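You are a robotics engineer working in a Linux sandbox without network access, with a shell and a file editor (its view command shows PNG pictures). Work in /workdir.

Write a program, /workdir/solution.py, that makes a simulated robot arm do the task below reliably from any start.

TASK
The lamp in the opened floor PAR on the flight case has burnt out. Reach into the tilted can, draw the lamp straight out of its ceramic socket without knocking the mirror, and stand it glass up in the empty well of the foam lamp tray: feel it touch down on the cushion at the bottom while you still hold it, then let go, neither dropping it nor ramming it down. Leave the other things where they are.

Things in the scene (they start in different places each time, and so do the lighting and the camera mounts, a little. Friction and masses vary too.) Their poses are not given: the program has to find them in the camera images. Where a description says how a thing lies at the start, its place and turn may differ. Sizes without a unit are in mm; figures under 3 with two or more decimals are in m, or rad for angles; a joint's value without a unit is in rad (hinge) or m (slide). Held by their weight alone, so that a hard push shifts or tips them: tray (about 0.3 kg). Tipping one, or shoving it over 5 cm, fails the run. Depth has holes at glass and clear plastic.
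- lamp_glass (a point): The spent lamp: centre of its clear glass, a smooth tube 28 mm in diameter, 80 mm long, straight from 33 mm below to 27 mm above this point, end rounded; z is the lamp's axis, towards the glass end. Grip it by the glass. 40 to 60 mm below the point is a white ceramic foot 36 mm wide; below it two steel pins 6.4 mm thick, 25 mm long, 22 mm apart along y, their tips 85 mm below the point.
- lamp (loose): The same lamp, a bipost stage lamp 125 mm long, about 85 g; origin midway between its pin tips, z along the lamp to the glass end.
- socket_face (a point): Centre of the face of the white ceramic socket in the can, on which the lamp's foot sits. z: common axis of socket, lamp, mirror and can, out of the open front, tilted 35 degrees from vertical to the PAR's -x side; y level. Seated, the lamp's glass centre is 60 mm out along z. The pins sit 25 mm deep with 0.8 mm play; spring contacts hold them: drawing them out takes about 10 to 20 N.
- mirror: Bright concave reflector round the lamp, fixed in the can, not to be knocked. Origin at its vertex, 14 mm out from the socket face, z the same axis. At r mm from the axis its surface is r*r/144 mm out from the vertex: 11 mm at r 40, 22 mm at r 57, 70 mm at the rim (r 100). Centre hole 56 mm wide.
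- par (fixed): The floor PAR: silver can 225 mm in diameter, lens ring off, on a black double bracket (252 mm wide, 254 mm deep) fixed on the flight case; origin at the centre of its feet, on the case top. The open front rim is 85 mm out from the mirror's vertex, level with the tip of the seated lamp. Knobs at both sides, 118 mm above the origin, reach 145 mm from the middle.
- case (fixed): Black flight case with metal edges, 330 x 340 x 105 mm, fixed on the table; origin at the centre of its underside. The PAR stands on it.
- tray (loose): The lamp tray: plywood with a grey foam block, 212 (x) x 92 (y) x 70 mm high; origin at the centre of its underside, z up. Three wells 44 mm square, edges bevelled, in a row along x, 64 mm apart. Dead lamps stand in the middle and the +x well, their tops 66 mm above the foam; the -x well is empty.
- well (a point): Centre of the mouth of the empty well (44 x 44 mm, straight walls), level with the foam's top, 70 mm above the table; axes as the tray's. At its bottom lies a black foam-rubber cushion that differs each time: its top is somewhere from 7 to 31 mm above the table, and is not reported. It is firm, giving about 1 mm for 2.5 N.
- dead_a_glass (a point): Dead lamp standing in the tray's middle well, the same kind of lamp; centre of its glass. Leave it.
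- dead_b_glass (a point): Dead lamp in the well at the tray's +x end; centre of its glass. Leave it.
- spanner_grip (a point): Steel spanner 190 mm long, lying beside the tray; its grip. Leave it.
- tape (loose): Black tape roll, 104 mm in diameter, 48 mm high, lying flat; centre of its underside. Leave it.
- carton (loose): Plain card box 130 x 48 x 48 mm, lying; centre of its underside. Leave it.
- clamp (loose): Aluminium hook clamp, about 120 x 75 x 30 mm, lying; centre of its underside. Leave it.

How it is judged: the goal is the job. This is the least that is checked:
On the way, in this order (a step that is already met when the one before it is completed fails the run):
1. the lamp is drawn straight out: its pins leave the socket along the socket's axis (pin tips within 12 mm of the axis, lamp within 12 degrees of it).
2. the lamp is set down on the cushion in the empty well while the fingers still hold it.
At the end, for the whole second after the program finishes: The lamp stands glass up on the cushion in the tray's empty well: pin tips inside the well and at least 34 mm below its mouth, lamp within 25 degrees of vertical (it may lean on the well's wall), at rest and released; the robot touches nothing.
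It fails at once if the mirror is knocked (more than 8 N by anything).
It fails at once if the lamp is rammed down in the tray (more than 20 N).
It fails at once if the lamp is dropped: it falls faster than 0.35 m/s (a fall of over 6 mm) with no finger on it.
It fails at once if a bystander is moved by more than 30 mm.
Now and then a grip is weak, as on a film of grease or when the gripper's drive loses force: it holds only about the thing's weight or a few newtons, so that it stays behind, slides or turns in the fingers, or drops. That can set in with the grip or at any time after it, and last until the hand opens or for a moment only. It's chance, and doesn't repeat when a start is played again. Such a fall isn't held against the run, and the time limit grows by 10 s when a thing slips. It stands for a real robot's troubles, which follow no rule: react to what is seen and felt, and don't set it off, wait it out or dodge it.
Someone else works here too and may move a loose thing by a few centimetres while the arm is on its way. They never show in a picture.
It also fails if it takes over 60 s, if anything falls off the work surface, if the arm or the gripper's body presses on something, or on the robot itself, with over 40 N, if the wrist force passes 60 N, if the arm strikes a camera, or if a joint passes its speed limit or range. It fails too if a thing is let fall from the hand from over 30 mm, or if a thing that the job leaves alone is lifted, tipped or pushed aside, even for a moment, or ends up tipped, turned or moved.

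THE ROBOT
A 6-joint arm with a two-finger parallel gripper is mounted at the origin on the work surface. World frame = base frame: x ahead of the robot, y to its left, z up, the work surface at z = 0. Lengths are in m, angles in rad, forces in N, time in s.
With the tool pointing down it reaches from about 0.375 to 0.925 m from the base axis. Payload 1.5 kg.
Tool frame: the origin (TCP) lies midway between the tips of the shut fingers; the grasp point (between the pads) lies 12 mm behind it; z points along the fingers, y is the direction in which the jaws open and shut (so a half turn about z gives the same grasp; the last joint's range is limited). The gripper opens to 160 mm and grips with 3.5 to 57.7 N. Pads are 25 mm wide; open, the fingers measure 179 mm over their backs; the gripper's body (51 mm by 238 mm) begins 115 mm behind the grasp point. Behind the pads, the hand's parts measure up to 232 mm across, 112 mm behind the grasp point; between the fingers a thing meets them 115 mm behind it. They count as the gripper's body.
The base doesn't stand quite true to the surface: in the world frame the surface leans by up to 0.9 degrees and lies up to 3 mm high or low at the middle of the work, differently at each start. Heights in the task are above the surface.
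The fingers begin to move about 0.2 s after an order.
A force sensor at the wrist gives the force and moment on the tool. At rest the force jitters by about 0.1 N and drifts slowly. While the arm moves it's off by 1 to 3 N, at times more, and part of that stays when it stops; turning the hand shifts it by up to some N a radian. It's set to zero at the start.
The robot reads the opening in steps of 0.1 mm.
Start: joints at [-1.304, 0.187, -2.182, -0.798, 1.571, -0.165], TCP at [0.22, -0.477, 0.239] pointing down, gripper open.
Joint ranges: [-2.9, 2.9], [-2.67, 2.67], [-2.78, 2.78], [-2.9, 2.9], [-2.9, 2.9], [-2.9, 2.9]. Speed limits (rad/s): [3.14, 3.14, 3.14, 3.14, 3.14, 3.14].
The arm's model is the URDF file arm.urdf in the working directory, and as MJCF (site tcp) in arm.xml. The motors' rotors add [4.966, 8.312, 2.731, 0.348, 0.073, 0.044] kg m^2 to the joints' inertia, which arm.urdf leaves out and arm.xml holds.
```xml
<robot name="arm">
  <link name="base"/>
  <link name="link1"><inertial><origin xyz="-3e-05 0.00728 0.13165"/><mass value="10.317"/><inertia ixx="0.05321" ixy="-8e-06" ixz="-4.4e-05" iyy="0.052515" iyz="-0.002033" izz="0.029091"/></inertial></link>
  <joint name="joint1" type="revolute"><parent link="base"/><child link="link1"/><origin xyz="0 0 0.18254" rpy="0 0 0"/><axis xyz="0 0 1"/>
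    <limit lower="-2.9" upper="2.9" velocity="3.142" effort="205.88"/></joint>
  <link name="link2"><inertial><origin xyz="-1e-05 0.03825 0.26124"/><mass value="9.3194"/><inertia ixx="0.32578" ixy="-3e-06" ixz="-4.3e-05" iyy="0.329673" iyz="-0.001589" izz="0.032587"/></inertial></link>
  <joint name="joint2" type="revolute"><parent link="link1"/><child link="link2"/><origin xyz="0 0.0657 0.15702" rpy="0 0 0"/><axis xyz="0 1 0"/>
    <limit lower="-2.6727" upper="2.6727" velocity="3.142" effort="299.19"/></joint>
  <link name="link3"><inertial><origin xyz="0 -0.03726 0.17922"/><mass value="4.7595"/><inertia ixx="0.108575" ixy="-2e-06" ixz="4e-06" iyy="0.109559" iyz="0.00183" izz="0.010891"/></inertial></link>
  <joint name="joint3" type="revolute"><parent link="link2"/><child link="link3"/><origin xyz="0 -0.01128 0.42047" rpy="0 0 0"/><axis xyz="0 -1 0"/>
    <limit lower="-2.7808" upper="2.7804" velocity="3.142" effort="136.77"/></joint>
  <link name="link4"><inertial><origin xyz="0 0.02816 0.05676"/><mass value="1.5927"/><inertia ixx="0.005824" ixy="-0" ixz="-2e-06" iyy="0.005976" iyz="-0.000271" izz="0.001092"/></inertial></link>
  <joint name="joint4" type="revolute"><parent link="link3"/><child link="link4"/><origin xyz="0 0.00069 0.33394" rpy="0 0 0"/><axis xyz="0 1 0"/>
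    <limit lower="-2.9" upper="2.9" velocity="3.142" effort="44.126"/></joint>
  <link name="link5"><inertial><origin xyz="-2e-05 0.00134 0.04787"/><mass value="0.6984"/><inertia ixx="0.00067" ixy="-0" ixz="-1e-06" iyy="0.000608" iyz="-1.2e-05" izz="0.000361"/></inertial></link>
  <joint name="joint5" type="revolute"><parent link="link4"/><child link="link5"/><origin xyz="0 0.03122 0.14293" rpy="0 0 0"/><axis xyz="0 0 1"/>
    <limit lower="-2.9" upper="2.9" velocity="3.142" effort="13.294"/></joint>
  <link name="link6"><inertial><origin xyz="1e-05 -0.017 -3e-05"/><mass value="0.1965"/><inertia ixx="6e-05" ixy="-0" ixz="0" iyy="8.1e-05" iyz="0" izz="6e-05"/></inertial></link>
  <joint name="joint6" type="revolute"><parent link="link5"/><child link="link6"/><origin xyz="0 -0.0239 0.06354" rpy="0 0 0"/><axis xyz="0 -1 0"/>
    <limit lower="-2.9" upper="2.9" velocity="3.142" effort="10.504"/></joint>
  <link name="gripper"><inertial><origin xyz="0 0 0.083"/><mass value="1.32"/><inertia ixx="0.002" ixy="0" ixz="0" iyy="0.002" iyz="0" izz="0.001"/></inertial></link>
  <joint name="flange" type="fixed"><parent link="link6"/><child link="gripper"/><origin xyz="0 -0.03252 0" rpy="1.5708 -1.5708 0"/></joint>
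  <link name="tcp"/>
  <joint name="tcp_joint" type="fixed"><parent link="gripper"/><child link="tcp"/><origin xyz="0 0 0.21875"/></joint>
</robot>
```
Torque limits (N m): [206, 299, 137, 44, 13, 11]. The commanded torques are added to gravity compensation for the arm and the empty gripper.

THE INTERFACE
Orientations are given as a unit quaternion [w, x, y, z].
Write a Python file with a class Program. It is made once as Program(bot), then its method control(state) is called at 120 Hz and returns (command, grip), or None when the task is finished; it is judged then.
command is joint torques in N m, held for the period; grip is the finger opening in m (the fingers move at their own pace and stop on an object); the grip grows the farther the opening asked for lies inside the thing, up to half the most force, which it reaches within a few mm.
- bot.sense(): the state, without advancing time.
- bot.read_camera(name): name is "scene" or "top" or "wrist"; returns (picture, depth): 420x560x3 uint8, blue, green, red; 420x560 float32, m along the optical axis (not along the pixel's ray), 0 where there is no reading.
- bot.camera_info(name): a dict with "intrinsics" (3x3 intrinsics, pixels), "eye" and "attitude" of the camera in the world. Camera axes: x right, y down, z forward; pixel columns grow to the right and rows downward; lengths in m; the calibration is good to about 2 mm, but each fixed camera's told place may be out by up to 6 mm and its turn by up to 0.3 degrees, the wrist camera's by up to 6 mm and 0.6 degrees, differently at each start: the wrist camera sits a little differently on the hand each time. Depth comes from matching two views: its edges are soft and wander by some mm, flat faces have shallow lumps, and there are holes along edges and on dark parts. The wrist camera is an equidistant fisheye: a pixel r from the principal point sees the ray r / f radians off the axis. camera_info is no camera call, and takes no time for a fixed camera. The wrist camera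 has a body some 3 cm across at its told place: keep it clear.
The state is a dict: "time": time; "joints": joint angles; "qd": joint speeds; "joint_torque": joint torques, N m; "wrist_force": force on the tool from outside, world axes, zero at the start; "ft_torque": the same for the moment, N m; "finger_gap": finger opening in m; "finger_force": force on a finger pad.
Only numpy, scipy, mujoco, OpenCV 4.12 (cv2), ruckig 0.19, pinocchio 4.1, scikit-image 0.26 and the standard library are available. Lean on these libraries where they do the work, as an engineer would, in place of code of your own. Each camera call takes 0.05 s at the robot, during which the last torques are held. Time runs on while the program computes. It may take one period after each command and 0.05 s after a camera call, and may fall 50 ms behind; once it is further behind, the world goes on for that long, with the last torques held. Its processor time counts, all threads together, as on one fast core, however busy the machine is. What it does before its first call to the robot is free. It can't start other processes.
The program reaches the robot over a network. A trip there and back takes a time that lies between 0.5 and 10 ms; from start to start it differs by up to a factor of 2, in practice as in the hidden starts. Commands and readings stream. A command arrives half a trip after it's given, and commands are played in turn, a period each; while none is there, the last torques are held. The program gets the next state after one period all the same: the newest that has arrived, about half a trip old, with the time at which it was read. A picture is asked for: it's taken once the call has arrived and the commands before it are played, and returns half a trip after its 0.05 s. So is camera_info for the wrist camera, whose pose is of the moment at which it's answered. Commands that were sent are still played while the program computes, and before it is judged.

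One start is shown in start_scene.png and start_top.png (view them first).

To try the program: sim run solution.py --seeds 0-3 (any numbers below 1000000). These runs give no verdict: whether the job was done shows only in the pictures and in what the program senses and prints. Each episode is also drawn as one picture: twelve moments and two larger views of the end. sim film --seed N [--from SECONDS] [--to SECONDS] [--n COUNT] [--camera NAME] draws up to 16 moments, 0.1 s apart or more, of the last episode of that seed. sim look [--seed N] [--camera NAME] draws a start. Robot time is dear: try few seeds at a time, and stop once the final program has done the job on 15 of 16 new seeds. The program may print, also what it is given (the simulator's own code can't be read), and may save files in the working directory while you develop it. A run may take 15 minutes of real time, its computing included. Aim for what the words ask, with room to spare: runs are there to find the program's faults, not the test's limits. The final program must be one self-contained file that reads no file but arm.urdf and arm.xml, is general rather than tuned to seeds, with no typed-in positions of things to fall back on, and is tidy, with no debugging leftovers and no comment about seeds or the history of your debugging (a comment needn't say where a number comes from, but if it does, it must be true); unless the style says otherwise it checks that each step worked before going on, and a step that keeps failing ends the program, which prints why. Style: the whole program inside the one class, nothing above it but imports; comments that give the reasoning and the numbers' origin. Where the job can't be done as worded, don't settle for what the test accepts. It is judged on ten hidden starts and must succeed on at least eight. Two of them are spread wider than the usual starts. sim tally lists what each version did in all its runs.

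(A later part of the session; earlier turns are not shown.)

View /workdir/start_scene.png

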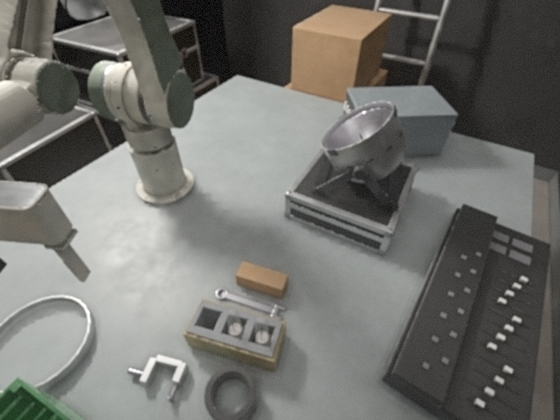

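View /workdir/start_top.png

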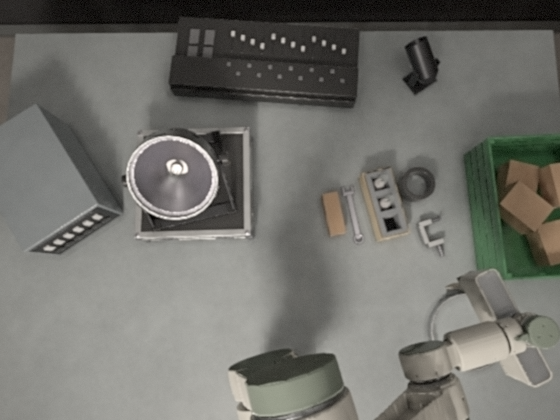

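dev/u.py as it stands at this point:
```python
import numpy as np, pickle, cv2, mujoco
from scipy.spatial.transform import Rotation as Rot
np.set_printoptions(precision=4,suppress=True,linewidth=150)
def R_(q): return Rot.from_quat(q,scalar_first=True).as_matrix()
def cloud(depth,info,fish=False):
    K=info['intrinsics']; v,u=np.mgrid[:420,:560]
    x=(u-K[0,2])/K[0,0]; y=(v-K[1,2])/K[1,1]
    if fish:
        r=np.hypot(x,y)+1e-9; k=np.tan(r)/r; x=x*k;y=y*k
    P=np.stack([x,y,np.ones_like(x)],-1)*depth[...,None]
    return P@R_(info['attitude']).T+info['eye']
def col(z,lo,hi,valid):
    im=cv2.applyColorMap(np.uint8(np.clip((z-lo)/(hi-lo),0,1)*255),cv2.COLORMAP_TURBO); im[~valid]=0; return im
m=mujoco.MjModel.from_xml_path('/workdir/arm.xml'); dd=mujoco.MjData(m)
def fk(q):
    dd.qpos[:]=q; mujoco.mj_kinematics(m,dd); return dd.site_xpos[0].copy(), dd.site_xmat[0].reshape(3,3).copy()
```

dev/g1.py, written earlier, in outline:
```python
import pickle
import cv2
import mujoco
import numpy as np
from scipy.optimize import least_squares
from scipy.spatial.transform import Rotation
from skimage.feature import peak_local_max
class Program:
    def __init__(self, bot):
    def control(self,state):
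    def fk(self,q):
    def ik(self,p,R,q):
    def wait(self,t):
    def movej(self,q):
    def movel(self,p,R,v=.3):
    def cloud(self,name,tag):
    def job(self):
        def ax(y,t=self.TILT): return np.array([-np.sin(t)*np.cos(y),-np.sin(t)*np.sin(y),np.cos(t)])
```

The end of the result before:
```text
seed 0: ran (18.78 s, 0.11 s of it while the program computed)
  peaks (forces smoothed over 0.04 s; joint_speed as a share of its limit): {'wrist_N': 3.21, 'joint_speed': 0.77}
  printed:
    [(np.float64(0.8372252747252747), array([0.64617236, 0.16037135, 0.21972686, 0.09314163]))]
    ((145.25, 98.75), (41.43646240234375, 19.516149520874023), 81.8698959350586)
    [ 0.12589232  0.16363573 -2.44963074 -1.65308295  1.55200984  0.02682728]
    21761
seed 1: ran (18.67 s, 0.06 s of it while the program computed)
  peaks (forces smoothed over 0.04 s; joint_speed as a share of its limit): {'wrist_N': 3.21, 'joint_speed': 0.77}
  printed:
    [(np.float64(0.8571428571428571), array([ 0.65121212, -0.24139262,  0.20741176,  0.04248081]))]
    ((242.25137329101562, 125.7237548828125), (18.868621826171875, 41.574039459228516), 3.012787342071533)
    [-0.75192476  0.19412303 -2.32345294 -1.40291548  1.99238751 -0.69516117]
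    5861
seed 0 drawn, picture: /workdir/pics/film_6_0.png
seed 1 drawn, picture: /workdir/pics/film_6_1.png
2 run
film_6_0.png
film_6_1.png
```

```bash
cd /workdir/dev; ls; python3 -c "import matplotlib; print(matplotlib.__version__)"; cat > v2.py <<'E'
from u import *
rows=[]
for k in (21761,5861):
    log,sh=pickle.load(open(f'g_{k}.pkl','rb'))
    tags=['m0','m2','m3','t1']
    rows.append(np.hstack([sh[t][0] for t in tags]))
    rows.append(np.hstack([col(cloud(sh[t][1],sh[t][2],True)[...,2],*((.15,.4) if t[0]=='m' else (0,.1)),sh[t][1]>0) for t in tags]))
cv2.imwrite('a.png',np.vstack(rows))
E
python3 v2.py
```

View /workdir/dev/a.png

View /workdir/pics/film_6_1.png

```text
a.png
b.png
c0.pkl
c1.pkl
c2.pkl
c3.pkl
cap.py
g1.py
g_21761.pkl
g_5861.pkl
t1.py
u.py
v.py
Traceback (most recent call last):
  File "<string>", line 1, in <module>
    import matplotlib; print(matplotlib.__version__)
    ^^^^^^^^^^^^^^^^^
ModuleNotFoundError: No module named 'matplotlib'
```

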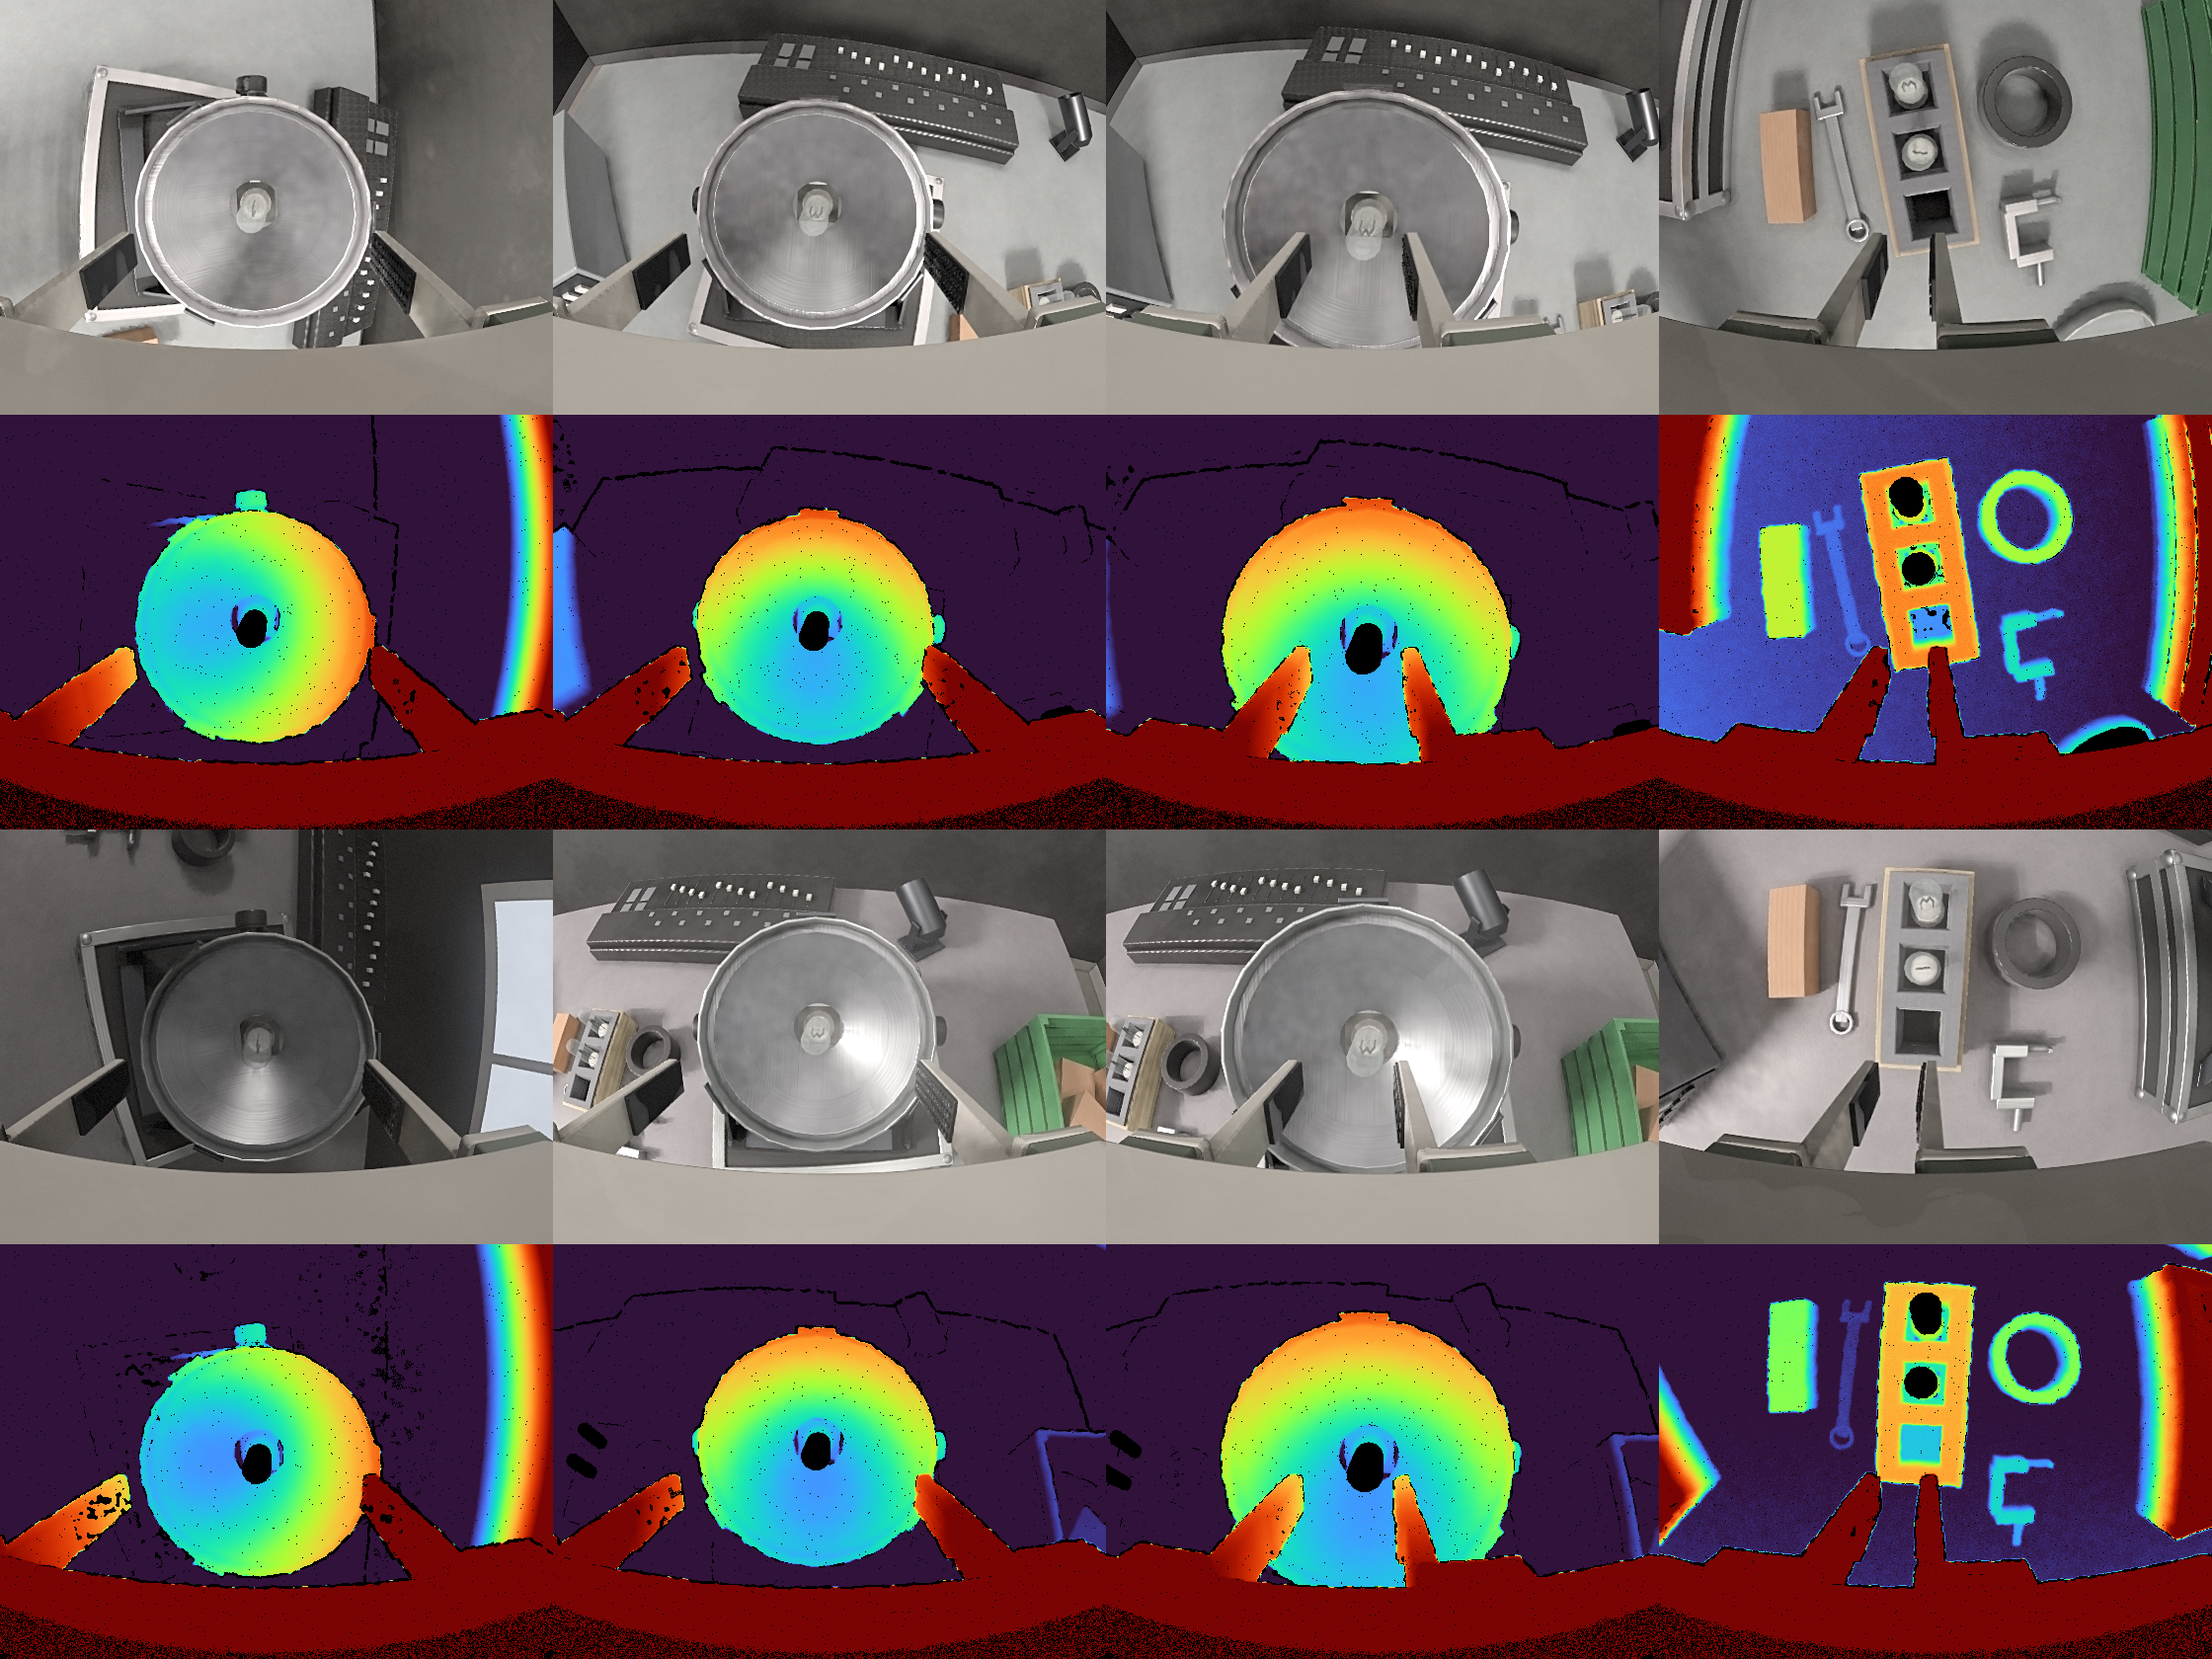

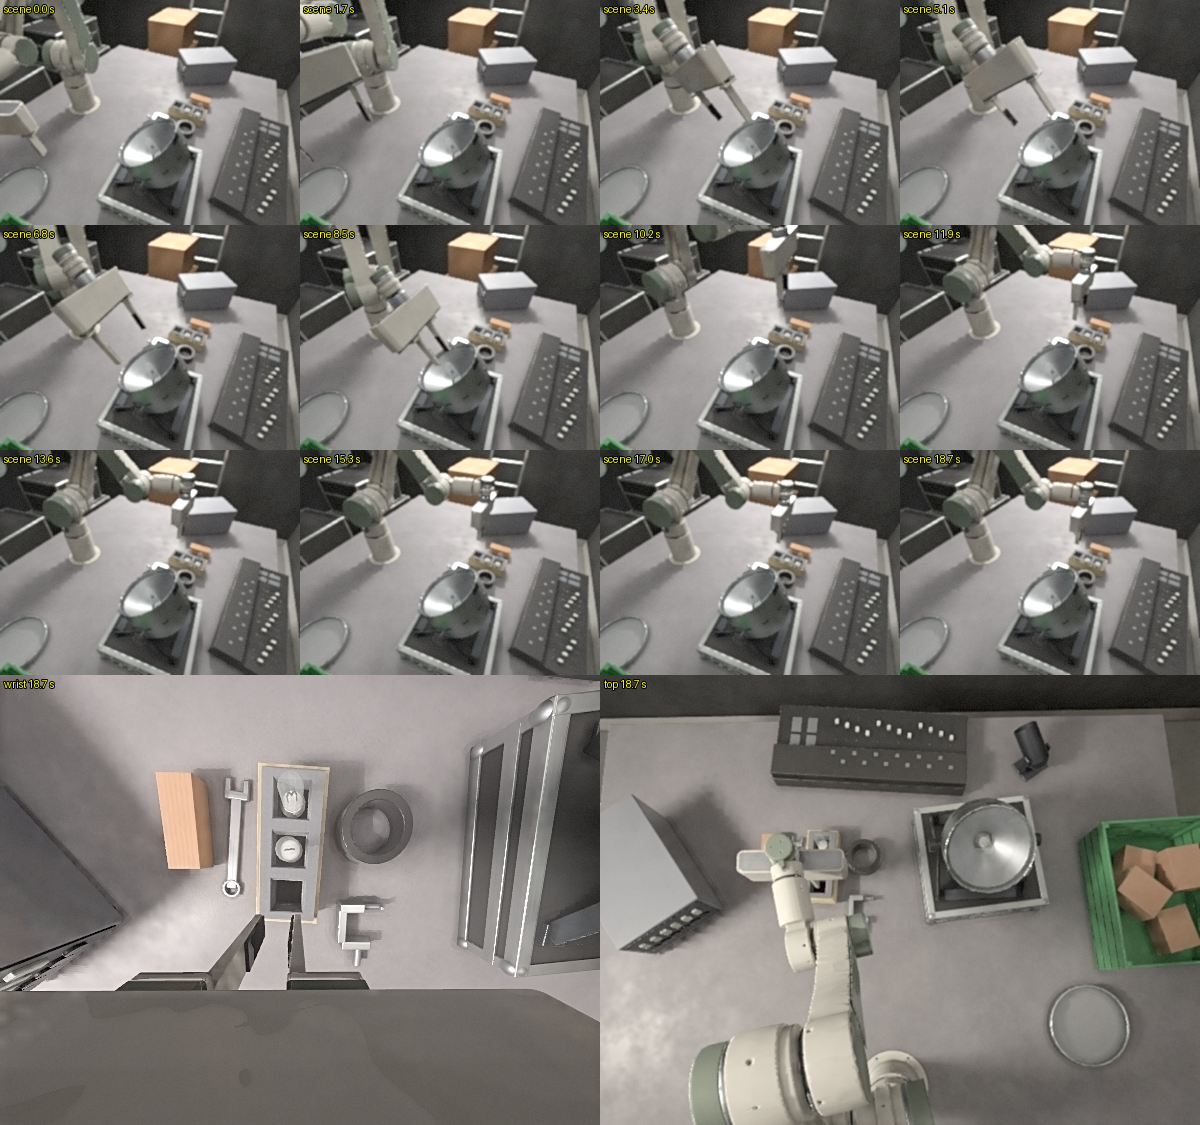

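```bash
cd /workdir/dev; cat > t2.py <<'E'
from u import *
from scipy.optimize import least_squares
def ax(y,t): return np.array([-np.sin(t)*np.cos(y),-np.sin(t)*np.sin(y),np.cos(t)])
for k,x0 in ((21761,[0.646,0.160,0.2197,0.093,.61]),(5861,[0.651,-0.2414,0.2074,0.0425,.61])):
    log,sh=pickle.load(open(f'g_{k}.pkl','rb')); x0=np.array(x0)
    for t in ['m0','m1','m2','m3']:
        im,de,info,st=sh[t]; P=cloud(de,info,True)[de>0]
        def zr(x,S):
            a=ax(x[3],x[4]); e=S-x[:3]; z=e@a; return z,np.sqrt((e*e).sum(1)-z*z)
        x=x0
        for it in range(2):
            z,r=zr(x,P); S=P[(r>.036)&(r<.093)&(abs(z-r*r/.144)<.02)][::3]
            def res(x):
                z,r=zr(x,S); return (z-r*r/.144)/np.sqrt(1+4*r*r/.144**2)
            o=least_squares(res,x,loss='cauchy',f_scale=.002); x=o.x
        p,R=fk(st['joints'])
        print(t,x,'glass',x[:3]+.046*ax(*x[3:]),np.std(o.fun))
        if t=='m2':
            z,r=zr(x,P)
            print([ (int(a*1000),round(1000*float(np.median((z-r*r/.144*(a<.099))[(abs(r-a)<.002)&(z>-.03)&(z<.11)])),1)) for a in np.arange(.016,.116,.004)])
    T=np.array([l[0]['time'] for l in log]); q=np.array([l[0]['joints'] for l in log]); qr=np.array([l[1] for l in log]); F=np.array([l[0]['wrist_force'] for l in log]); tau=np.array([l[3] for l in log]); v=np.array([l[0]['qd'] for l in log])
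    if k==5861:
      for i in range(1,len(T),24):
        print('%.2f'%T[i],np.round(1000*(qr[i-1]-q[i]),1),np.round(1000*(fk(qr[i-1])[0]-fk(q[i])[0]),1),np.round(F[i],1),np.round(tau[i],2),log[i][0]['finger_gap'])
    from scipy.signal import savgol_filter as sg
    a=sg(v,15,2,deriv=1,delta=1/120,axis=0); m.opt.gravity[:]=0; ti=[]
    for i in range(len(T)):
        dd.qpos[:]=q[i]; dd.qvel[:]=v[i]; dd.qacc[:]=a[i]; mujoco.mj_inverse(m,dd); ti.append(dd.qfrc_inverse.copy())
    ti=np.array(ti)
    for j in range(6):
        out=[]
        for lag in range(5):
            kk=abs(v[:,j])>.02; A=np.c_[np.sign(v[:,j]),v[:,j],np.ones(len(T)),ti[:,j]][kk]; y=np.roll(sg(tau[:,j],15,2),lag)[kk]
            c=np.linalg.lstsq(A,y)[0]; out.append((np.std(A@c-y),lag,c))
        print(j,min(out,key=lambda o:o[0]))
    print(np.unique(np.round(np.diff(T),4),return_counts=True))
import sys; sys.path.insert(0,'.'); import g1,os
os.chdir('..')
class B:
    def sense(s): return log[0][0]
P=g1.Program(B())
for xy,yaw in (((.53,-.21),0),((.53,-.21),-.35),((.5,.15),.3),((.5,.15),-.3),((.48,-.15),-.3),((.48,-.15),.3),((.7,.3),-.3)):
    a=ax(yaw,.61); y=np.array([np.sin(yaw),-np.cos(yaw),0]); R=np.c_[np.cross(y,-a),y,-a]
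    for s in (.04,.12,.17): print(xy,yaw,s,P.ik(np.r_[xy,.215]+s*a,R,np.array([np.arctan2(xy[1],xy[0]),0,-2,-.5,1.57,0])))
E
python3 t2.py
```

```text
m0 [0.6381 0.1535 0.2233 0.0536 0.6082] glass [0.6119 0.1521 0.261 ] 0.0009294497847746975
m1 [0.6367 0.1562 0.2223 0.0516 0.615 ] glass [0.6102 0.1548 0.2599] 0.0009423105208381333
m2 [0.6364 0.1538 0.222  0.0547 0.6117] glass [0.61   0.1524 0.2597] 0.0009153375392789046
[(16, -3.8), (20, -17.3), (24, -18.8), (28, -10.8), (32, -2.9), (36, -1.9), (40, -1.4), (44, -1.1), (48, -1.0), (52, -0.6), (56, -0.1), (60, 0.1), (64, 0.2), (68, 0.0), (72, -0.3), (76, -0.0), (80, 0.5), (84, 0.7), (88, 0.9), (92, 0.9), (96, 0.6), (100, 67.6), (104, 67.4), (108, 73.6), (112, 81.3)]
m3 [0.637  0.1543 0.2221 0.0657 0.6169] glass [0.6105 0.1525 0.2596] 0.001163307252030857
0 (np.float64(0.2234192679755335), 1, array([ 2.8767,  2.7561, -0.0267,  0.9979]))
1 (np.float64(0.699098789116974), 0, array([ 3.7529,  0.5519, -0.0783,  1.0471]))
2 (np.float64(0.2134561938269536), 0, array([1.8789, 0.5795, 0.0169, 1.0261]))
3 (np.float64(0.04569901841370599), 1, array([ 0.6177,  0.3002, -0.0091,  0.9798]))
4 (np.float64(0.002788241630651117), 0, array([ 0.1833,  0.0416, -0.001 ,  0.8575]))
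5 (np.float64(0.005023206134467399), 1, array([ 0.134 ,  0.1433, -0.0005,  1.0763]))
(array([0.0083, 0.0084, 0.0583, 0.0584, 0.0666, 0.0667]), array([1346,  673,    5,    3,    1,    1]))
m0 [ 0.647  -0.2528  0.2117  0.0312  0.5982] glass [ 0.6211 -0.2536  0.2497] 0.0008815905436979965
m1 [ 0.6536 -0.2497  0.2164  0.0418  0.5965] glass [ 0.6278 -0.2508  0.2544] 0.0008966202681524729
m2 [ 0.6488 -0.2474  0.2131  0.0351  0.5925] glass [ 0.6232 -0.2483  0.2513] 0.0008963644590100466
[(16, -0.8), (20, -16.8), (24, -19.0), (28, -11.5), (32, -2.7), (36, -1.7), (40, -1.3), (44, -1.1), (48, -0.9), (52, -0.8), (56, -0.4), (60, 0.2), (64, 0.6), (68, 0.4), (72, -0.1), (76, -0.1), (80, 0.4), (84, 0.7), (88, 0.7), (92, 0.6), (96, 0.3), (100, 68.1), (104, 68.3), (108, 73.0), (112, 82.2)]
m3 [ 0.6502 -0.2472  0.2141  0.0385  0.6062] glass [ 0.624  -0.2482  0.2519] 0.001052902915608637
0.01 [-0.  0. -0.  0. -0.  0.] [-0.  0. -0.] [ 0.1 -0.1 -0.1] [ 0.15 -0.03  0.03  0.04  0.    0.  ] 0.1599
0.32 [ 0.1 -1.4  2.2  2.7 -0.   0. ] [ 0.2 -0.5  1.1] [-0.1  1.  -1.9] [  0.76 -26.38  14.84   1.67   0.01   0.  ] 0.1599
0.52 [ 0.1 -0.7  1.7  6.9  0.   0. ] [-0.2  1.1 -0.3] [-0.6  0.5 -1.6] [  1.23 -21.29  11.06   1.8    0.01   0.  ] 0.1599
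0.72 [-0.1  1.5 -1.4  1.3 -0.   0. ] [-0.3  0.8 -1.8] [ 0.6 -0.3  0.4] [ 0.01 14.94 -8.5   0.25  0.    0.  ] 0.1599
0.92 [-0.2  0.2 -0.9 -3.1 -0.   0. ] [ 0.  -0.6  0.1] [-0.3  1.3  2.3] [-1.44 17.61 -9.34 -0.24 -0.02  0.  ] 0.1599
1.12 [ 1.3 -0.3 -1.3 -7.   1.9 -6. ] [ 1.5 -1.   0.9] [-0.8 -0.1  0.1] [ 9.2   6.66 -5.48 -1.25  0.34 -0.32] 0.1599
1.32 [  1.3   1.3  -2.5  -7.7   2.2 -11.8] [ 1.6 -0.8 -0.4] [-1.  -0.1  1.4] [11.49  9.69 -6.51 -1.63  0.41 -0.51] 0.1599
1.52 [ 0.5  0.3 -0.9 -3.   0.8 -9.9] [ 0.6 -0.2  0.1] [-0.2 -0.7  0.8] [10.74  6.68 -5.55 -1.59  0.38 -0.58] 0.1599
1.72 [-0.1  0.1 -0.3 -1.1  0.3 -6.4] [ 0.1 -0.1  0.1] [-0.3  0.5 -0.4] [ 6.35  3.68 -3.44 -1.22  0.28 -0.52] 0.1599
1.92 [-0.3  0.1  0.   0.2  0.4 -1.1] [-0. -0. -0.] [0.8 2.6 0.9] [ 1.15  1.05 -0.77 -0.73  0.16 -0.36] 0.1599
2.12 [-0.3  0.1  0.3  1.3  0.2  4.3] [-0.1 -0.1 -0.3] [-0.8  4.2 -0.9] [-2.69 -1.15  1.44 -0.14  0.04 -0.16] 0.1599
2.32 [-0.2 -0.1  0.5  1.7 -0.1  8. ] [-0.1 -0.1 -0.2] [-0.7  4.4 -0.2] [-4.22 -2.02  2.13  0.14 -0.   -0.02] 0.1599
2.52 [-0.  -0.   0.2  1.  -0.2  7.6] [-0.1 -0.  -0.2] [-2.   3.5 -0.4] [ 0.42  1.07 -0.15 -0.3   0.11 -0.05] 0.1599
2.72 [ 0.  -0.   0.   0.7 -0.4  6.8] [-0.1 -0.  -0.2] [-2.   3.1 -0.6] [ 3.17  2.41 -1.77 -0.52  0.18 -0.04] 0.1599
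2.97 [-0.1 -0.   0.1  0.7 -0.4  6.8] [-0.1 -0.1 -0.1] [-2.2  3.1 -0.6] [ 3.51  3.25 -1.4  -0.41  0.16  0.06] 0.1599
3.17 [-0.1 -0.1  0.1  0.7 -0.4 10.8] [-0.1 -0.1 -0.1] [-1.9  3.  -0.5] [ 3.02  2.8  -1.52 -0.34  0.15  0.3 ] 0.1599
3.37 [-0.1 -0.1  0.1  0.7 -0.4  7.7] [-0.1 -0.1 -0.1] [-2.1  3.2 -0.5] [ 2.62  2.77 -1.27 -0.31  0.13  0.4 ] 0.1599
3.57 [-0.1 -0.1  0.1  0.7 -0.4  6.4] [-0.1 -0.1 -0.1] [-1.8  2.7 -0.8] [ 2.35  3.53 -1.34 -0.21  0.11  0.48] 0.1599
3.77 [-0.1 -0.1  0.1  0.7 -0.4  5.6] [-0.1 -0.1 -0.1] [-0.9  3.5 -0.4] [ 2.88  2.89 -1.43 -0.09  0.11  0.52] 0.1599
3.97 [-0.1 -0.1  0.1  0.7 -0.4  4.1] [-0.1 -0.1 -0.1] [-0.9  2.5 -1.1] [ 2.55  1.45 -1.17 -0.1   0.1   0.51] 0.1599
4.17 [-0.1 -0.1  0.1  0.7 -0.4  1.7] [-0.1 -0.1 -0.1] [-0.5  1.8  0.6] [ 2.57  2.5  -0.97 -0.02  0.09  0.45] 0.1599
4.37 [-0.1 -0.1  0.2  0.7 -0.4 -0.9] [-0.1 -0.1 -0.1] [0.2 0.6 1.7] [ 2.78  2.53 -1.07  0.09  0.07  0.36] 0.1599
4.57 [-0.1 -0.1  0.1  0.6 -0.4 -3.5] [-0.1 -0.1 -0.1] [0.1 0.4 0.5] [ 1.73  1.81 -0.88  0.15  0.05  0.25] 0.1599
4.77 [-0.1 -0.1  0.2  0.6 -0.4 -5.3] [-0.1 -0.1 -0.1] [-0.7  0.2  0.4] [ 2.25  1.81 -0.48  0.19  0.04  0.14] 0.1599
4.97 [-0.1 -0.1  0.1  0.6 -0.4 -6.1] [-0.1 -0.1 -0.1] [-1.1 -0.7 -0.1] [ 1.74  2.92 -0.76  0.34  0.01  0.07] 0.1599
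5.17 [-0.1 -0.1  0.2  0.7 -0.4 -5.1] [-0.1 -0.1 -0.1] [-1.1  0.3  0.3] [ 1.85  1.82 -0.51  0.36  0.01  0.08] 0.1599
5.37 [-0.1 -0.1  0.2  0.7 -0.4 -3.9] [-0.1 -0.1 -0.1] [-0.9  0.5  0.5] [ 1.8   1.73 -0.24  0.38 -0.    0.09] 0.1599
5.57 [-0.1 -0.1  0.1  0.7 -0.4 -3.9] [-0.1 -0.1 -0.1] [-1.   0.5  0.5] [ 1.55  1.48 -0.14  0.49 -0.02  0.04] 0.1599
5.82 [ -0.1  -0.1   0.2   0.6  -0.4 -15.1] [-0.1 -0.1 -0.1] [-1.3  0.  -0.3] [ 0.9   2.68 -0.22  0.57 -0.04 -0.52] 0.1599
6.02 [ -0.1  -0.1   0.2   0.6  -0.4 -16.1] [-0.1 -0.1 -0.1] [-0.7  0.7 -0.1] [ 0.59  1.33  0.06  0.61 -0.06 -0.64] 0.1599
6.22 [-0.1 -0.1  0.1  0.6 -0.4 -9.5] [-0.1 -0.1 -0.1] [-0.5  1.3  1.4] [ 1.08  1.96 -0.05  0.71 -0.06 -0.5 ] 0.1599
6.42 [-0.1 -0.1  0.2  0.2 -0.4  0. ] [-0.  -0.1  0. ] [-0.1  1.7  0.8] [ 0.96  0.95  0.36  0.67 -0.06 -0.2 ] 0.1599
6.62 [-0.1 -0.1  0.1  0.  -0.4  8.6] [-0.  -0.2  0. ] [-0.4  1.9  0.3] [ 0.73  1.25  0.65  0.67 -0.09  0.05] 0.1599
6.82 [-0.1 -0.1  0.1  0.  -0.4  9.6] [-0.  -0.2  0.1] [-0.3  1.8  0.5] [ 0.87  1.51  0.49  0.67 -0.09 -0.07] 0.1599
7.02 [-0.1 -0.1  0.1  0.  -0.4  9.6] [-0.  -0.2  0.1] [-0.2  1.8  0.7] [ 0.36  0.65  0.83  0.62 -0.11  0.03] 0.1599
7.27 [ 0.7  2.6 -0.1 -3.6 -1.3 10.5] [ 0.3 -0.2 -0.7] [-1.8  1.2  3.1] [ 9.41 58.48  1.01 -1.56 -0.2   0.22] 0.1599
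7.47 [ 1.1 -1.5  0.6 -7.3 -3.8  6.5] [ 0.7 -1.   2.9] [0.6 1.3 0.5] [  0.85 -20.81   2.46  -0.37  -0.17   0.14] 0.15028
7.67 [-0.2  0.4 -0.2  0.  -0.6  0.5] [-0.2 -0.2 -0.4] [-0.2  1.4  0.3] [ 2.98  2.26  1.05 -0.59 -0.16  0.12] 0.11127999999999999
7.87 [-0.2  0.6 -0.4  1.   0.6 -0.6] [-0.2  0.2 -0.8] [-0.1  1.9  1.1] [ 3.15  3.45  0.71 -0.38 -0.17  0.13] 0.07071999999999999
8.07 [-0.2  0.2 -0.3  0.9  0.6 -0.6] [-0.2  0.2 -0.5] [-0.   1.9  0.8] [ 2.56  3.76  0.43 -0.25 -0.16  0.13] 0.060189999999999994
8.27 [-0.2  0.1 -0.3  0.9  0.6 -0.6] [-0.2  0.2 -0.4] [-0.1  1.8  0.7] [ 1.73  3.47  0.12 -0.14 -0.16  0.12] 0.060059999999999995
8.47 [-0.2 -0.  -0.3  0.9  0.6 -0.6] [-0.1  0.2 -0.3] [-0.   1.7  0.9] [ 1.26  3.6  -0.1  -0.04 -0.16  0.11] 0.060059999999999995
8.67 [-0.2 -0.1 -0.3  0.9  0.6 -0.6] [-0.1  0.2 -0.3] [-0.2  1.9  1. ] [ 1.97  2.99 -0.43  0.11 -0.14  0.11] 0.060059999999999995
8.93 [ -2.5  -3.2  -1.2   5.6   5.9 -10.8] [-0.7  0.6  0.2] [ 0.5  2.2 -1.5] [ -9.69 -47.41  -2.41   1.73   0.2   -0.24] 0.060059999999999995
9.12 [ -1.3   1.2   0.1   3.5   8.2 -10.7] [ 0.5  1.4 -0.8] [-1.   2.1  1.7] [-2.23 12.68  0.24  0.96  0.18 -0.17] 0.060059999999999995
9.32 [ 0.2  1.2  2.3 -0.6  1.5 -1.9] [ 1.  -0.3  0.9] [-1.6  2.   2.3] [ 2.13 35.15 -0.08 -0.44  0.14 -0.09] 0.060059999999999995
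9.53 [ 2.7 -0.7  1.4 -0.7 -1.7  4.6] [0.8 0.7 1.1] [-2.   0.6  0.4] [18.31  3.24  6.78  1.48  0.19  0.16] 0.060059999999999995
9.72 [  3.4   1.2   1.1   0.6 -12.4  17.9] [-0.6 -1.1 -1.5] [-1.3 -1.2  0.2] [26.57  7.21  9.15  1.99 -0.11  0.41] 0.060059999999999995
9.93 [ 1.2  0.3  0.5  0.9 -6.5 10.2] [-0.5 -0.9 -0.7] [ 0.1 -0.9 -0.4] [18.76  3.47  5.61  1.54 -0.12  0.39] 0.060059999999999995
10.12 [-0.7  0.  -0.2  0.4 -2.   3.9] [-0.2 -1.  -0.3] [3.4 1.1 1.1] [ 2.39  0.34 -0.08  0.74 -0.27  0.29] 0.060059999999999995
10.32 [-1.5  0.1 -0.7 -0.8  1.3 -1.3] [ 0.2 -0.5 -0.2] [2.5 2.9 1. ] [-14.33  -0.3   -4.32  -0.03  -0.41   0.14] 0.060059999999999995
10.53 [-0.8  0.1 -0.7 -1.4  2.9 -5.1] [ 0.1  0.4 -0.1] [-0.1  3.7  0.1] [-17.09   1.79  -4.75  -0.17  -0.37   0.05] 0.060059999999999995
10.72 [ 0.8 -0.1  0.  -0.9  3.2 -5.4] [-0.1  1.4  0.3] [ 0.9  1.1 -0.4] [ 4.99  3.3   0.22  0.39 -0.03  0.11] 0.060059999999999995
10.93 [-0.2  0.2 -3.6 -8.8  3.  -5.3] [ 1.   1.  -0.2] [0.8 1.7 0.8] [ 2.78  9.3  -8.16 -1.29  0.    0.04] 0.061489999999999996
11.12 [-0.2  0.1 -1.3 -4.9  3.  -5.3] [0.7 0.9 0.2] [1.  1.8 0.6] [ 2.46 14.46 -5.88 -1.04  0.08 -0.02] 0.09698
11.32 [-0.2 -0.   0.  -1.5  3.  -5.3] [0.3 0.8 0.3] [0.4 3.  0.2] [ 2.39 11.75 -1.42 -0.92  0.15 -0.08] 0.13740999999999998
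11.53 [-0.1 -0.3  0.2  0.1  2.2 -5.3] [0.  0.5 0.2] [ 0.8  0.9 -1.2] [ 2.83  0.32  1.77 -0.66  0.17 -0.15] 0.15938
11.72 [-0.1 -0.3  0.3  0.9  0.6 -2.7] [-0.1  0.1  0.1] [ 0.6  1.3 -0.9] [ 2.57 -9.41  2.05 -0.42  0.16 -0.14] 0.1599
11.93 [-0.1  0.2  0.1  1.   0.2 -0.4] [-0.3 -0.1 -0.3] [ 1.   1.7 -0.5] [ 2.71 -3.98 -0.05 -0.45  0.16 -0.13] 0.1599
12.12 [-0.2  0.2  0.2  0.9  0.1 -0. ] [-0.1 -0.1 -0.2] [ 1.1  1.6 -0.2] [ 2.39  3.67 -1.52 -0.46  0.17 -0.14] 0.1599
12.38 [-0.2 -0.1  0.3  0.9  0.1 -0. ] [-0.1 -0.1 -0. ] [ 0.8  1.6 -0. ] [ 1.69  3.94 -1.53 -0.36  0.16 -0.14] 0.1599
12.57 [-0.2 -0.1  0.2  0.9  0.1 -0. ] [-0.1 -0.1 -0. ] [0.7 1.8 0.5] [ 1.45  3.34 -1.59 -0.3   0.16 -0.13] 0.1599
12.78 [-0.2 -0.1  0.2  0.9  0.1 -0. ] [-0.1 -0.1 -0. ] [0.7 1.9 0.3] [ 0.89  3.53 -1.28 -0.2   0.15 -0.13] 0.12805
12.97 [-0.2 -0.1  0.2  0.9  0.1 -0. ] [-0.1 -0.1 -0. ] [0.8 1.7 0.3] [ 1.13  2.95 -1.15 -0.11  0.15 -0.14] 0.08761999999999999
13.18 [-0.2 -0.1  0.2  0.9  0.1 -0. ] [-0.1 -0.1 -0. ] [0.7 1.8 0.3] [ 0.49  2.95 -1.13  0.02  0.15 -0.14] 0.04692999999999999
13.38 [-0.2 -0.1  0.2  0.9  0.1 -0. ] [-0.1 -0.1 -0. ] [0.7 1.9 0.5] [ 0.44  2.22 -0.67  0.03  0.15 -0.14] 0.028339999999999997
13.57 [-0.2 -0.1  0.2  0.9  0.1 -0. ] [-0.1 -0.1 -0. ] [0.6 1.9 0.4] [-0.35  2.18 -0.66  0.15  0.14 -0.14] 0.02795
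13.78 [-0.2 -0.1  0.2  0.9  0.1 -0. ] [-0.1 -0.1 -0. ] [0.7 2.  0.3] [ 0.2   1.9  -0.37  0.24  0.16 -0.13] 0.02795
14.12 [-0.2 -0.1  0.2  0.9  0.1 -0. ] [-0.1 -0.1 -0. ] [0.8 2.  0.4] [-0.71  2.   -0.53  0.37  0.14 -0.14] 0.02795
14.32 [-0.2  0.4 -0.   0.2  0.1 -0. ] [-0.1 -0.1 -0.3] [0.7 1.9 0.5] [-0.54  3.5  -0.68  0.28  0.15 -0.14] 0.02795
14.53 [-0.2  0.2 -0.9 -2.3  0.1 -0. ] [ 0.2 -0.  -0. ] [0.4 2.1 0.1] [-1.03  3.8  -1.95 -0.25  0.14 -0.13] 0.02795
14.72 [-0.2  0.2 -0.8 -4.8  0.1 -0. ] [0.9 0.1 0.5] [0.8 2.  0.2] [-1.43  3.9  -1.5  -0.77  0.14 -0.14] 0.02795
14.93 [-0.2  0.1 -0.2 -1.7  0.1 -0. ] [0.4 0.  0.2] [0.4 2.  0.1] [-1.48  4.84 -1.59 -0.66  0.14 -0.13] 0.02795
15.12 [-0.2  0.  -0.1 -0.3  0.1 -0. ] [ 0.1 -0.1  0. ] [0.4 1.4 0.5] [-1.42  3.76 -1.72 -0.68  0.13 -0.13] 0.02795
15.32 [-0.2 -0.1 -0.  -0.   0.1 -0. ] [ 0.  -0.1  0. ] [ 0.8  1.8 -0.5] [-2.89  4.08 -2.2  -0.63  0.11 -0.14] 0.02795
15.53 [-0.2  0.   0.   0.   0.1 -0. ] [ 0.  -0.1 -0. ] [ 0.6  1.9 -0. ] [-2.72  3.57 -1.68 -0.68  0.12 -0.13] 0.02795
15.72 [-0.2 -0.  -0.   0.   0.1 -0. ] [ 0.  -0.1  0. ] [ 0.4  1.8 -0.2] [-2.58  3.51 -1.91 -0.65  0.13 -0.14] 0.02795
15.93 [-0.2 -0.  -0.   0.   0.1 -0. ] [ 0.  -0.1  0. ] [ 0.3  2.2 -0.2] [-3.04  2.85 -1.82 -0.66  0.12 -0.14] 0.02795
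16.12 [-0.1  0.   0.1  0.1  0.1 -0. ] [ 0. -0. -0.] [ 0.4  1.5 -0. ] [-3.45  3.76 -1.63 -0.62  0.12 -0.14] 0.02795
16.32 [-0.1 -0.  -0.   0.1  0.1 -0. ] [-0. -0. -0.] [0.7 2.  0.1] [-2.69  3.36 -1.69 -0.6   0.14 -0.14] 0.02795
16.52 [ 0.   0.  -0.   0.   0.1 -0. ] [-0.  0. -0.] [ 0.5  1.8 -0.1] [-2.75  3.79 -1.73 -0.61  0.14 -0.14] 0.02795
16.73 [ 0.1 -0.  -0.   0.   0.1 -0. ] [-0.   0.1  0. ] [0.3 1.9 0.3] [-2.46  3.31 -1.86 -0.63  0.15 -0.14] 0.02795
16.93 [ 0.1 -0.   0.   0.   0.1 -0. ] [-0.   0.1  0. ] [0.4 1.9 0.1] [-2.77  3.09 -1.65 -0.66  0.14 -0.14] 0.02795
17.12 [ 0.1 -0.   0.   0.   0.1 -0. ] [-0.   0.1  0. ] [0.3 2.  0.3] [-2.72  3.41 -1.69 -0.63  0.14 -0.14] 0.02795
17.32 [ 0.1 -0.   0.   0.   0.1 -0. ] [-0.   0.1  0. ] [0.3 1.9 0.2] [-3.17  3.17 -1.54 -0.65  0.13 -0.14] 0.02795
0 (np.float64(0.19289326663997772), 1, array([ 3.0711,  2.7199, -0.0668,  0.9996]))
1 (np.float64(0.6297832829355642), 0, array([ 4.0765, -0.0835, -0.2394,  1.0486]))
2 (np.float64(0.23358605402192553), 0, array([1.8918, 0.5799, 0.0087, 1.0265]))
3 (np.float64(0.04201905643837157), 1, array([ 0.6215,  0.2973, -0.0055,  0.9665]))
4 (np.float64(0.01250388528624031), 1, array([ 0.1764,  0.1248, -0.0017,  0.875 ]))
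5 (np.float64(0.004426187750354719), 1, array([ 0.1343,  0.1431, -0.0002,  1.0753]))
(array([0.0083, 0.0084, 0.0583, 0.0584, 0.0666, 0.0667]), array([1340,  671,    6,    2,    1,    1]))
(0.53, -0.21) 0 0.04 [-0.7545  0.478  -2.6005 -1.9787  1.974  -0.6565]
(0.53, -0.21) 0 0.12 [-0.8411  0.0934 -2.64   -1.5986  2.012  -0.7419]
(0.53, -0.21) 0 0.17 [-0.9044 -0.1634 -2.6098 -1.2834  2.0379 -0.8061]
(0.53, -0.21) -0.35 0.04 [-0.6133  0.5809 -2.6264 -2.2302  1.7204 -0.2174]
(0.53, -0.21) -0.35 0.12 [-0.649   0.2145 -2.7109 -1.9435  1.7403 -0.2475]
(0.53, -0.21) -0.35 0.17 [-0.6767 -0.069  -2.7109 -1.6559  1.7557 -0.2709]
(0.5, 0.15) 0.3 0.04 [ 0.0314  0.626  -2.7798 -2.4279  1.7234 -0.2219]
(0.5, 0.15) 0.3 0.12 [-0.0114  0.1525 -2.8479 -2.0167  1.7472 -0.2579]
(0.5, 0.15) 0.3 0.17 [-0.0459 -0.238  -2.8129 -1.5857  1.7663 -0.2873]
(0.5, 0.15) -0.3 0.04 [ 0.3298  0.5148 -2.66   -2.1181  1.2266  0.5385]
(0.5, 0.15) -0.3 0.12 [ 0.4085  0.1247 -2.6753 -1.7171  1.1888  0.6124]
(0.5, 0.15) -0.3 0.17 [ 0.4654 -0.1207 -2.6332 -1.4085  1.1626  0.6671]
(0.48, -0.15) -0.3 0.04 [-0.5756  0.6709 -2.8452 -2.5374  1.7273 -0.2278]
(0.48, -0.15) -0.3 0.12 [-0.6228  0.1267 -2.9025 -2.0437  1.7535 -0.2676]
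(0.48, -0.15) -0.3 0.17 [-0.6616 -0.3306 -2.8448 -1.5224  1.7749 -0.3006]
(0.48, -0.15) 0.3 0.04 [-0.8206  0.2769 -2.7267 -1.728   2.1127 -1.0381]
(0.48, -0.15) 0.3 0.12 [-0.9439 -0.1987 -2.6528 -1.104   2.1442 -1.1785]
(0.48, -0.15) 0.3 0.17 [-1.0291 -0.4199 -2.5518 -0.7268  2.1606 -1.2786]
(0.7, 0.3) -0.3 0.04 [ 0.4538  0.6929 -1.8919 -1.4852  1.1679  0.6558]
(0.7, 0.3) -0.3 0.12 [ 0.5062  0.5056 -1.9503 -1.3356  1.1446  0.7071]
(0.7, 0.3) -0.3 0.17 [ 0.5417  0.3918 -1.9614 -1.2182  1.1294  0.7424]
```

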